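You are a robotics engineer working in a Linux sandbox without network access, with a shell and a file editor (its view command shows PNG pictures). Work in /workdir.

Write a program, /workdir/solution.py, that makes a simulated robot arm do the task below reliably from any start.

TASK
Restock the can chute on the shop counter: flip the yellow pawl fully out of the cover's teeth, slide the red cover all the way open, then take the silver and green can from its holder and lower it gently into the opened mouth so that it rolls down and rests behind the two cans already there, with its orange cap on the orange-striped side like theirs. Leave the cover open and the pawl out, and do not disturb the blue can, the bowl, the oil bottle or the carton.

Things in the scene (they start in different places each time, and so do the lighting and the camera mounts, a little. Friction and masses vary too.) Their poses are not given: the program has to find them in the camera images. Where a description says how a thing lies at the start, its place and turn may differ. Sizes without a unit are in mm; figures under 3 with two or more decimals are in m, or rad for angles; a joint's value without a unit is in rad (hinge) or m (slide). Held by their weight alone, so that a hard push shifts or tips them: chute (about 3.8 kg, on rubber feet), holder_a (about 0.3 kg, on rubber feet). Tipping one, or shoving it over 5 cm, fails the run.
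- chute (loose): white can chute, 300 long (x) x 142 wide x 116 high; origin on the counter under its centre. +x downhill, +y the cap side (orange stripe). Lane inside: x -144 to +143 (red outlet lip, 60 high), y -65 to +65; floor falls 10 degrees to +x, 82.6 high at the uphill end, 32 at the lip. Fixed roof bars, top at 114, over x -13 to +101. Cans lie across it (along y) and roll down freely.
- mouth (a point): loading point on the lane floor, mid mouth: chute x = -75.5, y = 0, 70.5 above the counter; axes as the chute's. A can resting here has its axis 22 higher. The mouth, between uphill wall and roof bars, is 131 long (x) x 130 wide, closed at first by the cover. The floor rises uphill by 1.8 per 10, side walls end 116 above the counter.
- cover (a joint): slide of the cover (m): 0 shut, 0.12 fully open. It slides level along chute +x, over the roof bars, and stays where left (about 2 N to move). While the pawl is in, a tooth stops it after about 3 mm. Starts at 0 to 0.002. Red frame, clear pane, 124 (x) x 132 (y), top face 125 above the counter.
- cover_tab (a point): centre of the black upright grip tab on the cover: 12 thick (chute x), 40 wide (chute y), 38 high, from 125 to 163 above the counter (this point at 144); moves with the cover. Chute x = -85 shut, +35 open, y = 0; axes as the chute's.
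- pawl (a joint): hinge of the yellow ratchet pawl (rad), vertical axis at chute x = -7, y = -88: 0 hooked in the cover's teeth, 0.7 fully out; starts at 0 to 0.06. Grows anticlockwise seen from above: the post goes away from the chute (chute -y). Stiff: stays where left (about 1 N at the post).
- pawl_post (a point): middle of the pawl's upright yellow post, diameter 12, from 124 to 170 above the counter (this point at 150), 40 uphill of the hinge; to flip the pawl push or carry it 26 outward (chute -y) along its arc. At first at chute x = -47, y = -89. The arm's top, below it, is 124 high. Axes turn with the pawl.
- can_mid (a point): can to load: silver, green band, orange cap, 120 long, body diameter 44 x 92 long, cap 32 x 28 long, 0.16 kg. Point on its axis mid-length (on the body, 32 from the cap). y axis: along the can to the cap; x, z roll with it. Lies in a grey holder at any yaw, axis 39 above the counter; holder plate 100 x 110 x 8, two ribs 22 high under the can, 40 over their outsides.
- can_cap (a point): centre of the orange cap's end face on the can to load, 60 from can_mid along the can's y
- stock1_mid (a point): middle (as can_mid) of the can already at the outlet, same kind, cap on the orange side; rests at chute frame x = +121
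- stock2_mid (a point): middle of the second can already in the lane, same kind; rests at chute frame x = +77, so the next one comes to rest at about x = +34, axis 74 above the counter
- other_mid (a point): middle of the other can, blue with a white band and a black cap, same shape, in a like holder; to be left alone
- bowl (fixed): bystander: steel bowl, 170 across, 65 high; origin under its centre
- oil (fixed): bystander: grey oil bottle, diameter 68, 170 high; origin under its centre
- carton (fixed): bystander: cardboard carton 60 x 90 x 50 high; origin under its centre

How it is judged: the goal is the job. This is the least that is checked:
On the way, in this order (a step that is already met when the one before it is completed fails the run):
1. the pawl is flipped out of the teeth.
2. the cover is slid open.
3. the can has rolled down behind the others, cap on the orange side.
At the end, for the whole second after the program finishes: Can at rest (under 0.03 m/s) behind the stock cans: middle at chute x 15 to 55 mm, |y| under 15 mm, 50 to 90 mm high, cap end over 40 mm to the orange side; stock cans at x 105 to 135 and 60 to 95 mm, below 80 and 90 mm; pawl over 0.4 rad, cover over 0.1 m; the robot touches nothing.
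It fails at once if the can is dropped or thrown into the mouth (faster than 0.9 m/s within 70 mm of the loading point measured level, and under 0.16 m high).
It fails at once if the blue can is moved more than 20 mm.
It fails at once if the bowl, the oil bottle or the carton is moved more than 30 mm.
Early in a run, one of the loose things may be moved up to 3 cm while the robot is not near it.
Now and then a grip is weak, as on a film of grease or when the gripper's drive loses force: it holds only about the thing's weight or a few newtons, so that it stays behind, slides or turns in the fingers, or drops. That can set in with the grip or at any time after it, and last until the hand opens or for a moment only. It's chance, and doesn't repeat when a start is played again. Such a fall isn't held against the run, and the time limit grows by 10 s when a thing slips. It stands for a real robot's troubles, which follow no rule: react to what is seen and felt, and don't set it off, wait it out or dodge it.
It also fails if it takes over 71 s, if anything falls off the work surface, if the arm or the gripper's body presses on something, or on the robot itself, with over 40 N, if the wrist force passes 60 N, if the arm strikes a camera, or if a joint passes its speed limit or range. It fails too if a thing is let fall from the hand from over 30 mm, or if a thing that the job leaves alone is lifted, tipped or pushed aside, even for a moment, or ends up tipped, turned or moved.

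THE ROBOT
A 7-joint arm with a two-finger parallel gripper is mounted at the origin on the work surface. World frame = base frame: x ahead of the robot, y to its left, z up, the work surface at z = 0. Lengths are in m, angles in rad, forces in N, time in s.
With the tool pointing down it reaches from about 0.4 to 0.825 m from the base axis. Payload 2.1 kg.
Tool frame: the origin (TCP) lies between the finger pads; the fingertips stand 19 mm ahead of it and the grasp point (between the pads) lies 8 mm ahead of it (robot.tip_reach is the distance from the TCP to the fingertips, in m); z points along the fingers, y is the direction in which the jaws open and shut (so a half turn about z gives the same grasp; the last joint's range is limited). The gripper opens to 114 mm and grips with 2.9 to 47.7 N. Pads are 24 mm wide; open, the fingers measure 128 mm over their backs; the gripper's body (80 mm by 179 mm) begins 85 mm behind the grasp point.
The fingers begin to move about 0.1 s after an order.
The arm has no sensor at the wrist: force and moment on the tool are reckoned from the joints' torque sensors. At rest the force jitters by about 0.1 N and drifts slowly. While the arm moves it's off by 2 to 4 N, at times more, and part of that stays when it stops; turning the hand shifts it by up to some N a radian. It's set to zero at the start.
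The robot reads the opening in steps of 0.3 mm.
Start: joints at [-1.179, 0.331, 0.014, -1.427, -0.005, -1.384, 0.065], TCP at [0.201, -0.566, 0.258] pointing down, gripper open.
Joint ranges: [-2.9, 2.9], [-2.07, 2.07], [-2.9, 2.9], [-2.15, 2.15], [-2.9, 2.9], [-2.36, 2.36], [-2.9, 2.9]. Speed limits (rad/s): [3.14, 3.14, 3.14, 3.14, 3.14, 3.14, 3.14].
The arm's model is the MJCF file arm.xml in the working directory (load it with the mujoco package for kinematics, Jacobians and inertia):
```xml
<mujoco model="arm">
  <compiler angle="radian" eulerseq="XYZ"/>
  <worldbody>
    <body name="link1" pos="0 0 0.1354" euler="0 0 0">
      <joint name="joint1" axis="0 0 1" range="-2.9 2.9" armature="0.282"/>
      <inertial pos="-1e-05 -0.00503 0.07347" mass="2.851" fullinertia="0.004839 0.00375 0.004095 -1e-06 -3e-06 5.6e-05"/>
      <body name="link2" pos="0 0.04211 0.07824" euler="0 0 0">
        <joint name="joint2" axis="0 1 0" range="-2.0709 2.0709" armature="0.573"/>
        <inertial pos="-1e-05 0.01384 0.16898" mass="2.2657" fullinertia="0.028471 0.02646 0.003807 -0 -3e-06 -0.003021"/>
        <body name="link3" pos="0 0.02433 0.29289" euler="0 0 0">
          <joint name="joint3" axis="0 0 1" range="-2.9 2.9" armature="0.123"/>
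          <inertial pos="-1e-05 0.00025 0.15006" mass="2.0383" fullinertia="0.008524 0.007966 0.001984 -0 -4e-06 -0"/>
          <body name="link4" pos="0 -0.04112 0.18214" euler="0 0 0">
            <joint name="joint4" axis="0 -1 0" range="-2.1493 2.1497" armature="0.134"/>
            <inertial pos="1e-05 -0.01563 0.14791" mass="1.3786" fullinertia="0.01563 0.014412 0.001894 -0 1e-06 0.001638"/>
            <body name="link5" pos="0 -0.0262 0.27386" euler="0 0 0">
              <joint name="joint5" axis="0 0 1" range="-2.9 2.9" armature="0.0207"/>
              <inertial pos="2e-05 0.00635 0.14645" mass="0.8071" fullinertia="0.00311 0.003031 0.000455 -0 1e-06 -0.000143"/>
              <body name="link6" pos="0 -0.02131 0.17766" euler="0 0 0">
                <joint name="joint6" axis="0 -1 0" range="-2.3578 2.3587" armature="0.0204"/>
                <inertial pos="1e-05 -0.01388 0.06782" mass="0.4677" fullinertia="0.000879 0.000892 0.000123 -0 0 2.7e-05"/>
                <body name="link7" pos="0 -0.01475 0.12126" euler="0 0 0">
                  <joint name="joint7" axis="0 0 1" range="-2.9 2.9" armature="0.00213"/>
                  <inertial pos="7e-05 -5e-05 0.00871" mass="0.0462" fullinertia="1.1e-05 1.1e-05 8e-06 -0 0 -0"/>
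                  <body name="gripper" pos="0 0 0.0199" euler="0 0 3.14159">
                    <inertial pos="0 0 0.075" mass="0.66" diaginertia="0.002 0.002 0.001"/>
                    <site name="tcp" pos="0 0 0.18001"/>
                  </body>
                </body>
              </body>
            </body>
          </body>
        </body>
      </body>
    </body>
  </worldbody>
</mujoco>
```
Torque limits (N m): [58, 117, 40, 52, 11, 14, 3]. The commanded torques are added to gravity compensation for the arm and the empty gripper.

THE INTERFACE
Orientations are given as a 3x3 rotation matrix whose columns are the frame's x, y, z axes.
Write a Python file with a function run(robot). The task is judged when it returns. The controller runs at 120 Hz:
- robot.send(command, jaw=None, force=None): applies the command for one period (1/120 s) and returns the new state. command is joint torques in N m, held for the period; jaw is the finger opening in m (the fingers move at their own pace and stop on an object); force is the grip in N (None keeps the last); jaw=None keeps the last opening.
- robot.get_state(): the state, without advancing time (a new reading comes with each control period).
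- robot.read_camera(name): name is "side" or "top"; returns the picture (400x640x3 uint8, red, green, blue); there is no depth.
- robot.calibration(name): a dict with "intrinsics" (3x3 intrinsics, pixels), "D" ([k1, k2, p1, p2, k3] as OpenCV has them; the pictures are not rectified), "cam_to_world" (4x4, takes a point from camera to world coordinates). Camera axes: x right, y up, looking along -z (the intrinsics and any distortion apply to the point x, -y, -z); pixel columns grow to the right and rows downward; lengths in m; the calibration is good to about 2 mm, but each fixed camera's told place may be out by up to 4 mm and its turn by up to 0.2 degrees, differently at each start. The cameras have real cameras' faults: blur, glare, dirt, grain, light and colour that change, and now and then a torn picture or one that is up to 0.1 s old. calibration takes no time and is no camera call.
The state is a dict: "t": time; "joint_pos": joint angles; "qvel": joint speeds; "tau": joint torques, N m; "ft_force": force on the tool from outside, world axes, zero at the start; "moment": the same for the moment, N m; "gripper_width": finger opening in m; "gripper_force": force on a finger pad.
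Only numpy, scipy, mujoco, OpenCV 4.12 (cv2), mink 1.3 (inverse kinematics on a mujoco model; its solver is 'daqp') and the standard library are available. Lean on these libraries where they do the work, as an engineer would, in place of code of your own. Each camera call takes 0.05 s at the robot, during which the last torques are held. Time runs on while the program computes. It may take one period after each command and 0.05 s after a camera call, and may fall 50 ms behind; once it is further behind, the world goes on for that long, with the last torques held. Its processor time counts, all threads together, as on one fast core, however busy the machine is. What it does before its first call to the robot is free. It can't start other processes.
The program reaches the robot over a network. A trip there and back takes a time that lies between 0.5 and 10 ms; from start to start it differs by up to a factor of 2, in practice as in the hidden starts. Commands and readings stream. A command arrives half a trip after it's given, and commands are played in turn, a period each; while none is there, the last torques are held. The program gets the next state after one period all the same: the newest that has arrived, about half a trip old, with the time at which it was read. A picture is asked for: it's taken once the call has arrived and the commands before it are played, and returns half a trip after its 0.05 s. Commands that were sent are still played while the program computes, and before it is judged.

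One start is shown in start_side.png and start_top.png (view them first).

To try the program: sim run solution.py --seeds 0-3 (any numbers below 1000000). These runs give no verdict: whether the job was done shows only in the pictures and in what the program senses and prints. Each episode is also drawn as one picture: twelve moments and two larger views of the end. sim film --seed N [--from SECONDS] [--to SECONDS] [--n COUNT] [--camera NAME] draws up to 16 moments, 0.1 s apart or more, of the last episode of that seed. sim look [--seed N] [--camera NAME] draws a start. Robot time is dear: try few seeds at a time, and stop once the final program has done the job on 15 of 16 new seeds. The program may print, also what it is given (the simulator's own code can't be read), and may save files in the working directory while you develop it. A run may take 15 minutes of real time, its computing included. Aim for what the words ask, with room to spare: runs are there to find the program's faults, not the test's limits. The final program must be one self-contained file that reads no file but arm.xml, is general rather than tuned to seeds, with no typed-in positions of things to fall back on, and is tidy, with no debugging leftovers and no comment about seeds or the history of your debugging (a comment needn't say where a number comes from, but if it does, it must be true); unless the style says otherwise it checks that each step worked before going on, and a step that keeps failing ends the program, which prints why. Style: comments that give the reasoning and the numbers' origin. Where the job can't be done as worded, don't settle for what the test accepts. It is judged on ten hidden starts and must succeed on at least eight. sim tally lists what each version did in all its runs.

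View /workdir/start_side.png

View /workdir/start_top.png

```bash
cd /workdir; ls -la; sim --help; sim run --help; sim film --help; sim look --help; nproc; python -V; cat arm.xml | head -5
```

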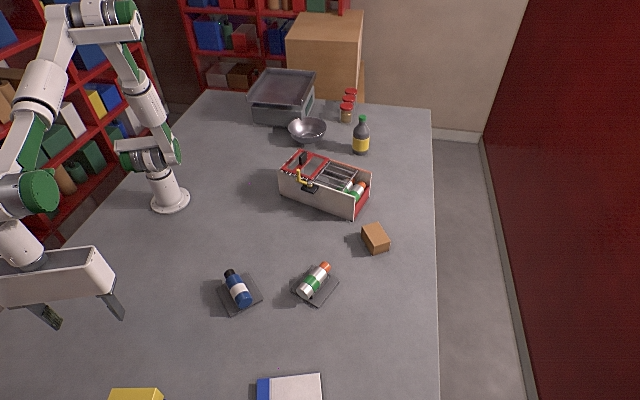

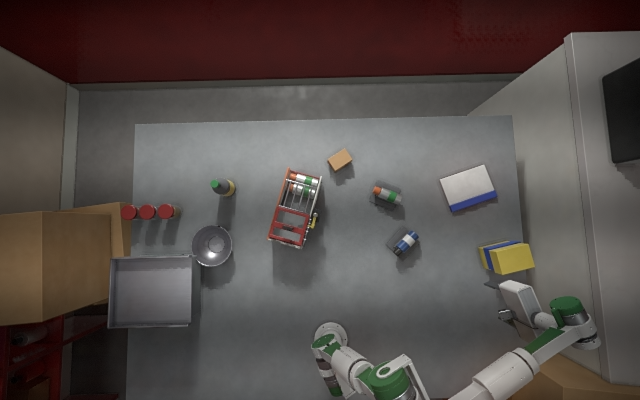

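```text
total 656
drwxr-xr-x  3 agent agent   4096 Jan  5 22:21 .
drwxr-xr-x 23 root  root    4096 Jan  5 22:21 ..
-rw-r--r--  1 agent agent   2408 Jan  1  1970 arm.xml
drwxr-xr-x  2 agent agent   4096 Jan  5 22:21 pics
-rw-r--r--  1 agent agent 393416 Jan  1  1970 start_side.png
-rw-r--r--  1 agent agent 256206 Jan  1  1970 start_top.png
usage: sim [-h] {run,look,film,tally} ...

positional arguments:
  {run,look,film,tally}

options:
  -h, --help            show this help message and exit
usage: sim run [-h] [--seeds SEEDS] [--film] program

positional arguments:
  program

options:
  -h, --help     show this help message and exit
  --seeds SEEDS
  --film
usage: sim film [-h] [--seed SEED] [--from START] [--to STOP] [--n N]
                [--camera CAMERA]

options:
  -h, --help       show this help message and exit
  --seed SEED
  --from START
  --to STOP
  --n N
  --camera CAMERA
usage: sim look [-h] [--seed SEED] [--camera CAMERA]

options:
  -h, --help       show this help message and exit
  --seed SEED
  --camera CAMERA
4
Python 3.13.15
<mujoco model="arm">
  <compiler angle="radian" eulerseq="XYZ"/>
  <worldbody>
    <body name="link1" pos="0 0 0.1354" euler="0 0 0">
      <joint name="joint1" axis="0 0 1" range="-2.9 2.9" armature="0.282"/>
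```

```bash
cd /workdir; for s in 1 2 3; do sim look --seed $s; done; sim look --seed 1 --camera top; ls -la pics; python -c "
import cv2
for n,b in (('side',(240,100,420,330)),('top',(240,130,440,280))):
    im=cv2.imread(f'start_{n}.png'); cv2.imwrite(f'z_{n}.png',cv2.resize(im[b[1]:b[3],b[0]:b[2]],None,fx=6,fy=6,interpolation=cv2.INTER_CUBIC))
"; pip list 2>/dev/null
```

View /workdir/z_side.png

View /workdir/z_top.png

```text
picture: /workdir/pics/look_1.png
picture: /workdir/pics/look_2.png
picture: /workdir/pics/look_3.png
picture: /workdir/pics/look_4.png
total 1292
drwxr-xr-x 2 agent agent   4096 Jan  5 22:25 .
drwxr-xr-x 3 agent agent   4096 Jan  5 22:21 ..
-rw-r--r-- 1 agent agent 338925 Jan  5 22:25 look_1.png
-rw-r--r-- 1 agent agent 340567 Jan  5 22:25 look_2.png
-rw-r--r-- 1 agent agent 370299 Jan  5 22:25 look_3.png
-rw-r--r-- 1 agent agent 256080 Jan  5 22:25 look_4.png
```

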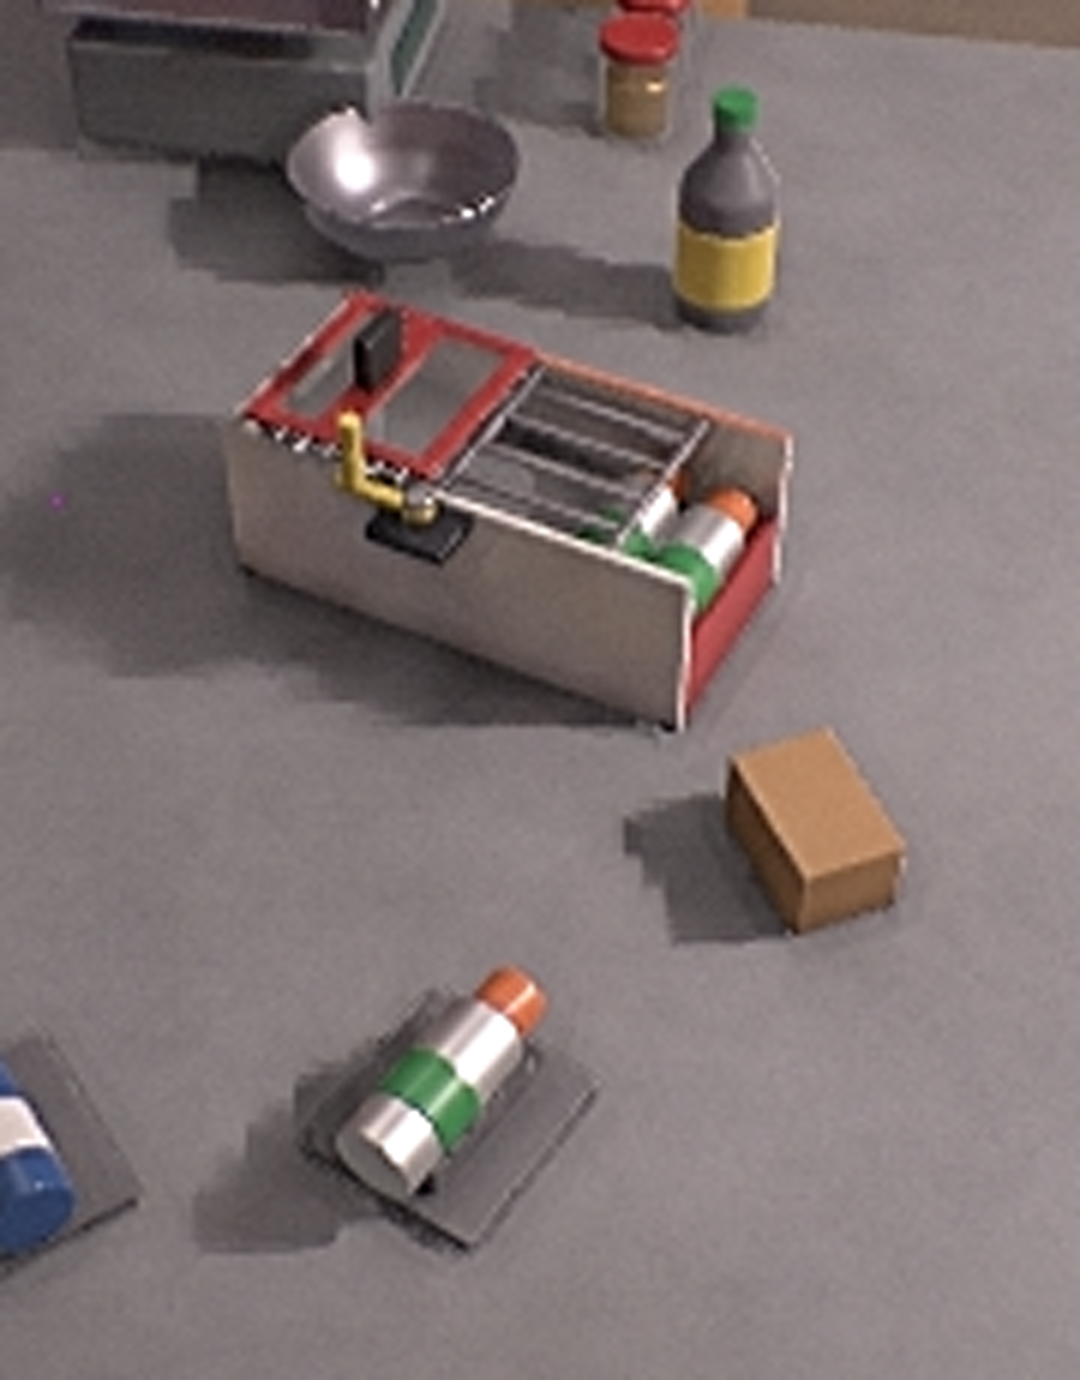

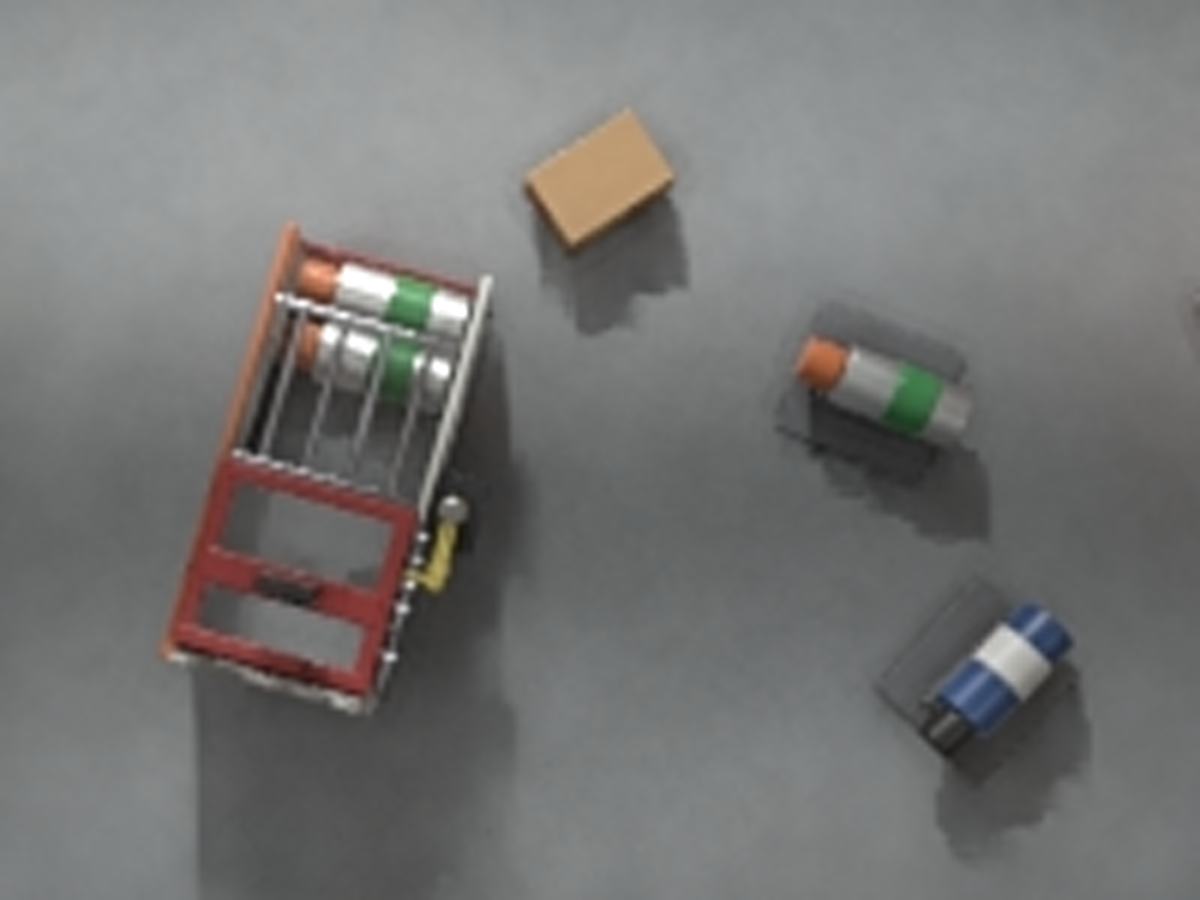

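```bash
cd /workdir; python -c "
import cv2,numpy as np
a=[cv2.imread(f'pics/look_{i}.png') for i in (1,2,3,4)]
print([x.shape for x in a])
cv2.imwrite('m.png',np.vstack([np.hstack(a[:2]),np.hstack(a[2:])]))"
```

View /workdir/m.png

```text
[(400, 640, 3), (400, 640, 3), (400, 640, 3), (400, 640, 3)]
```

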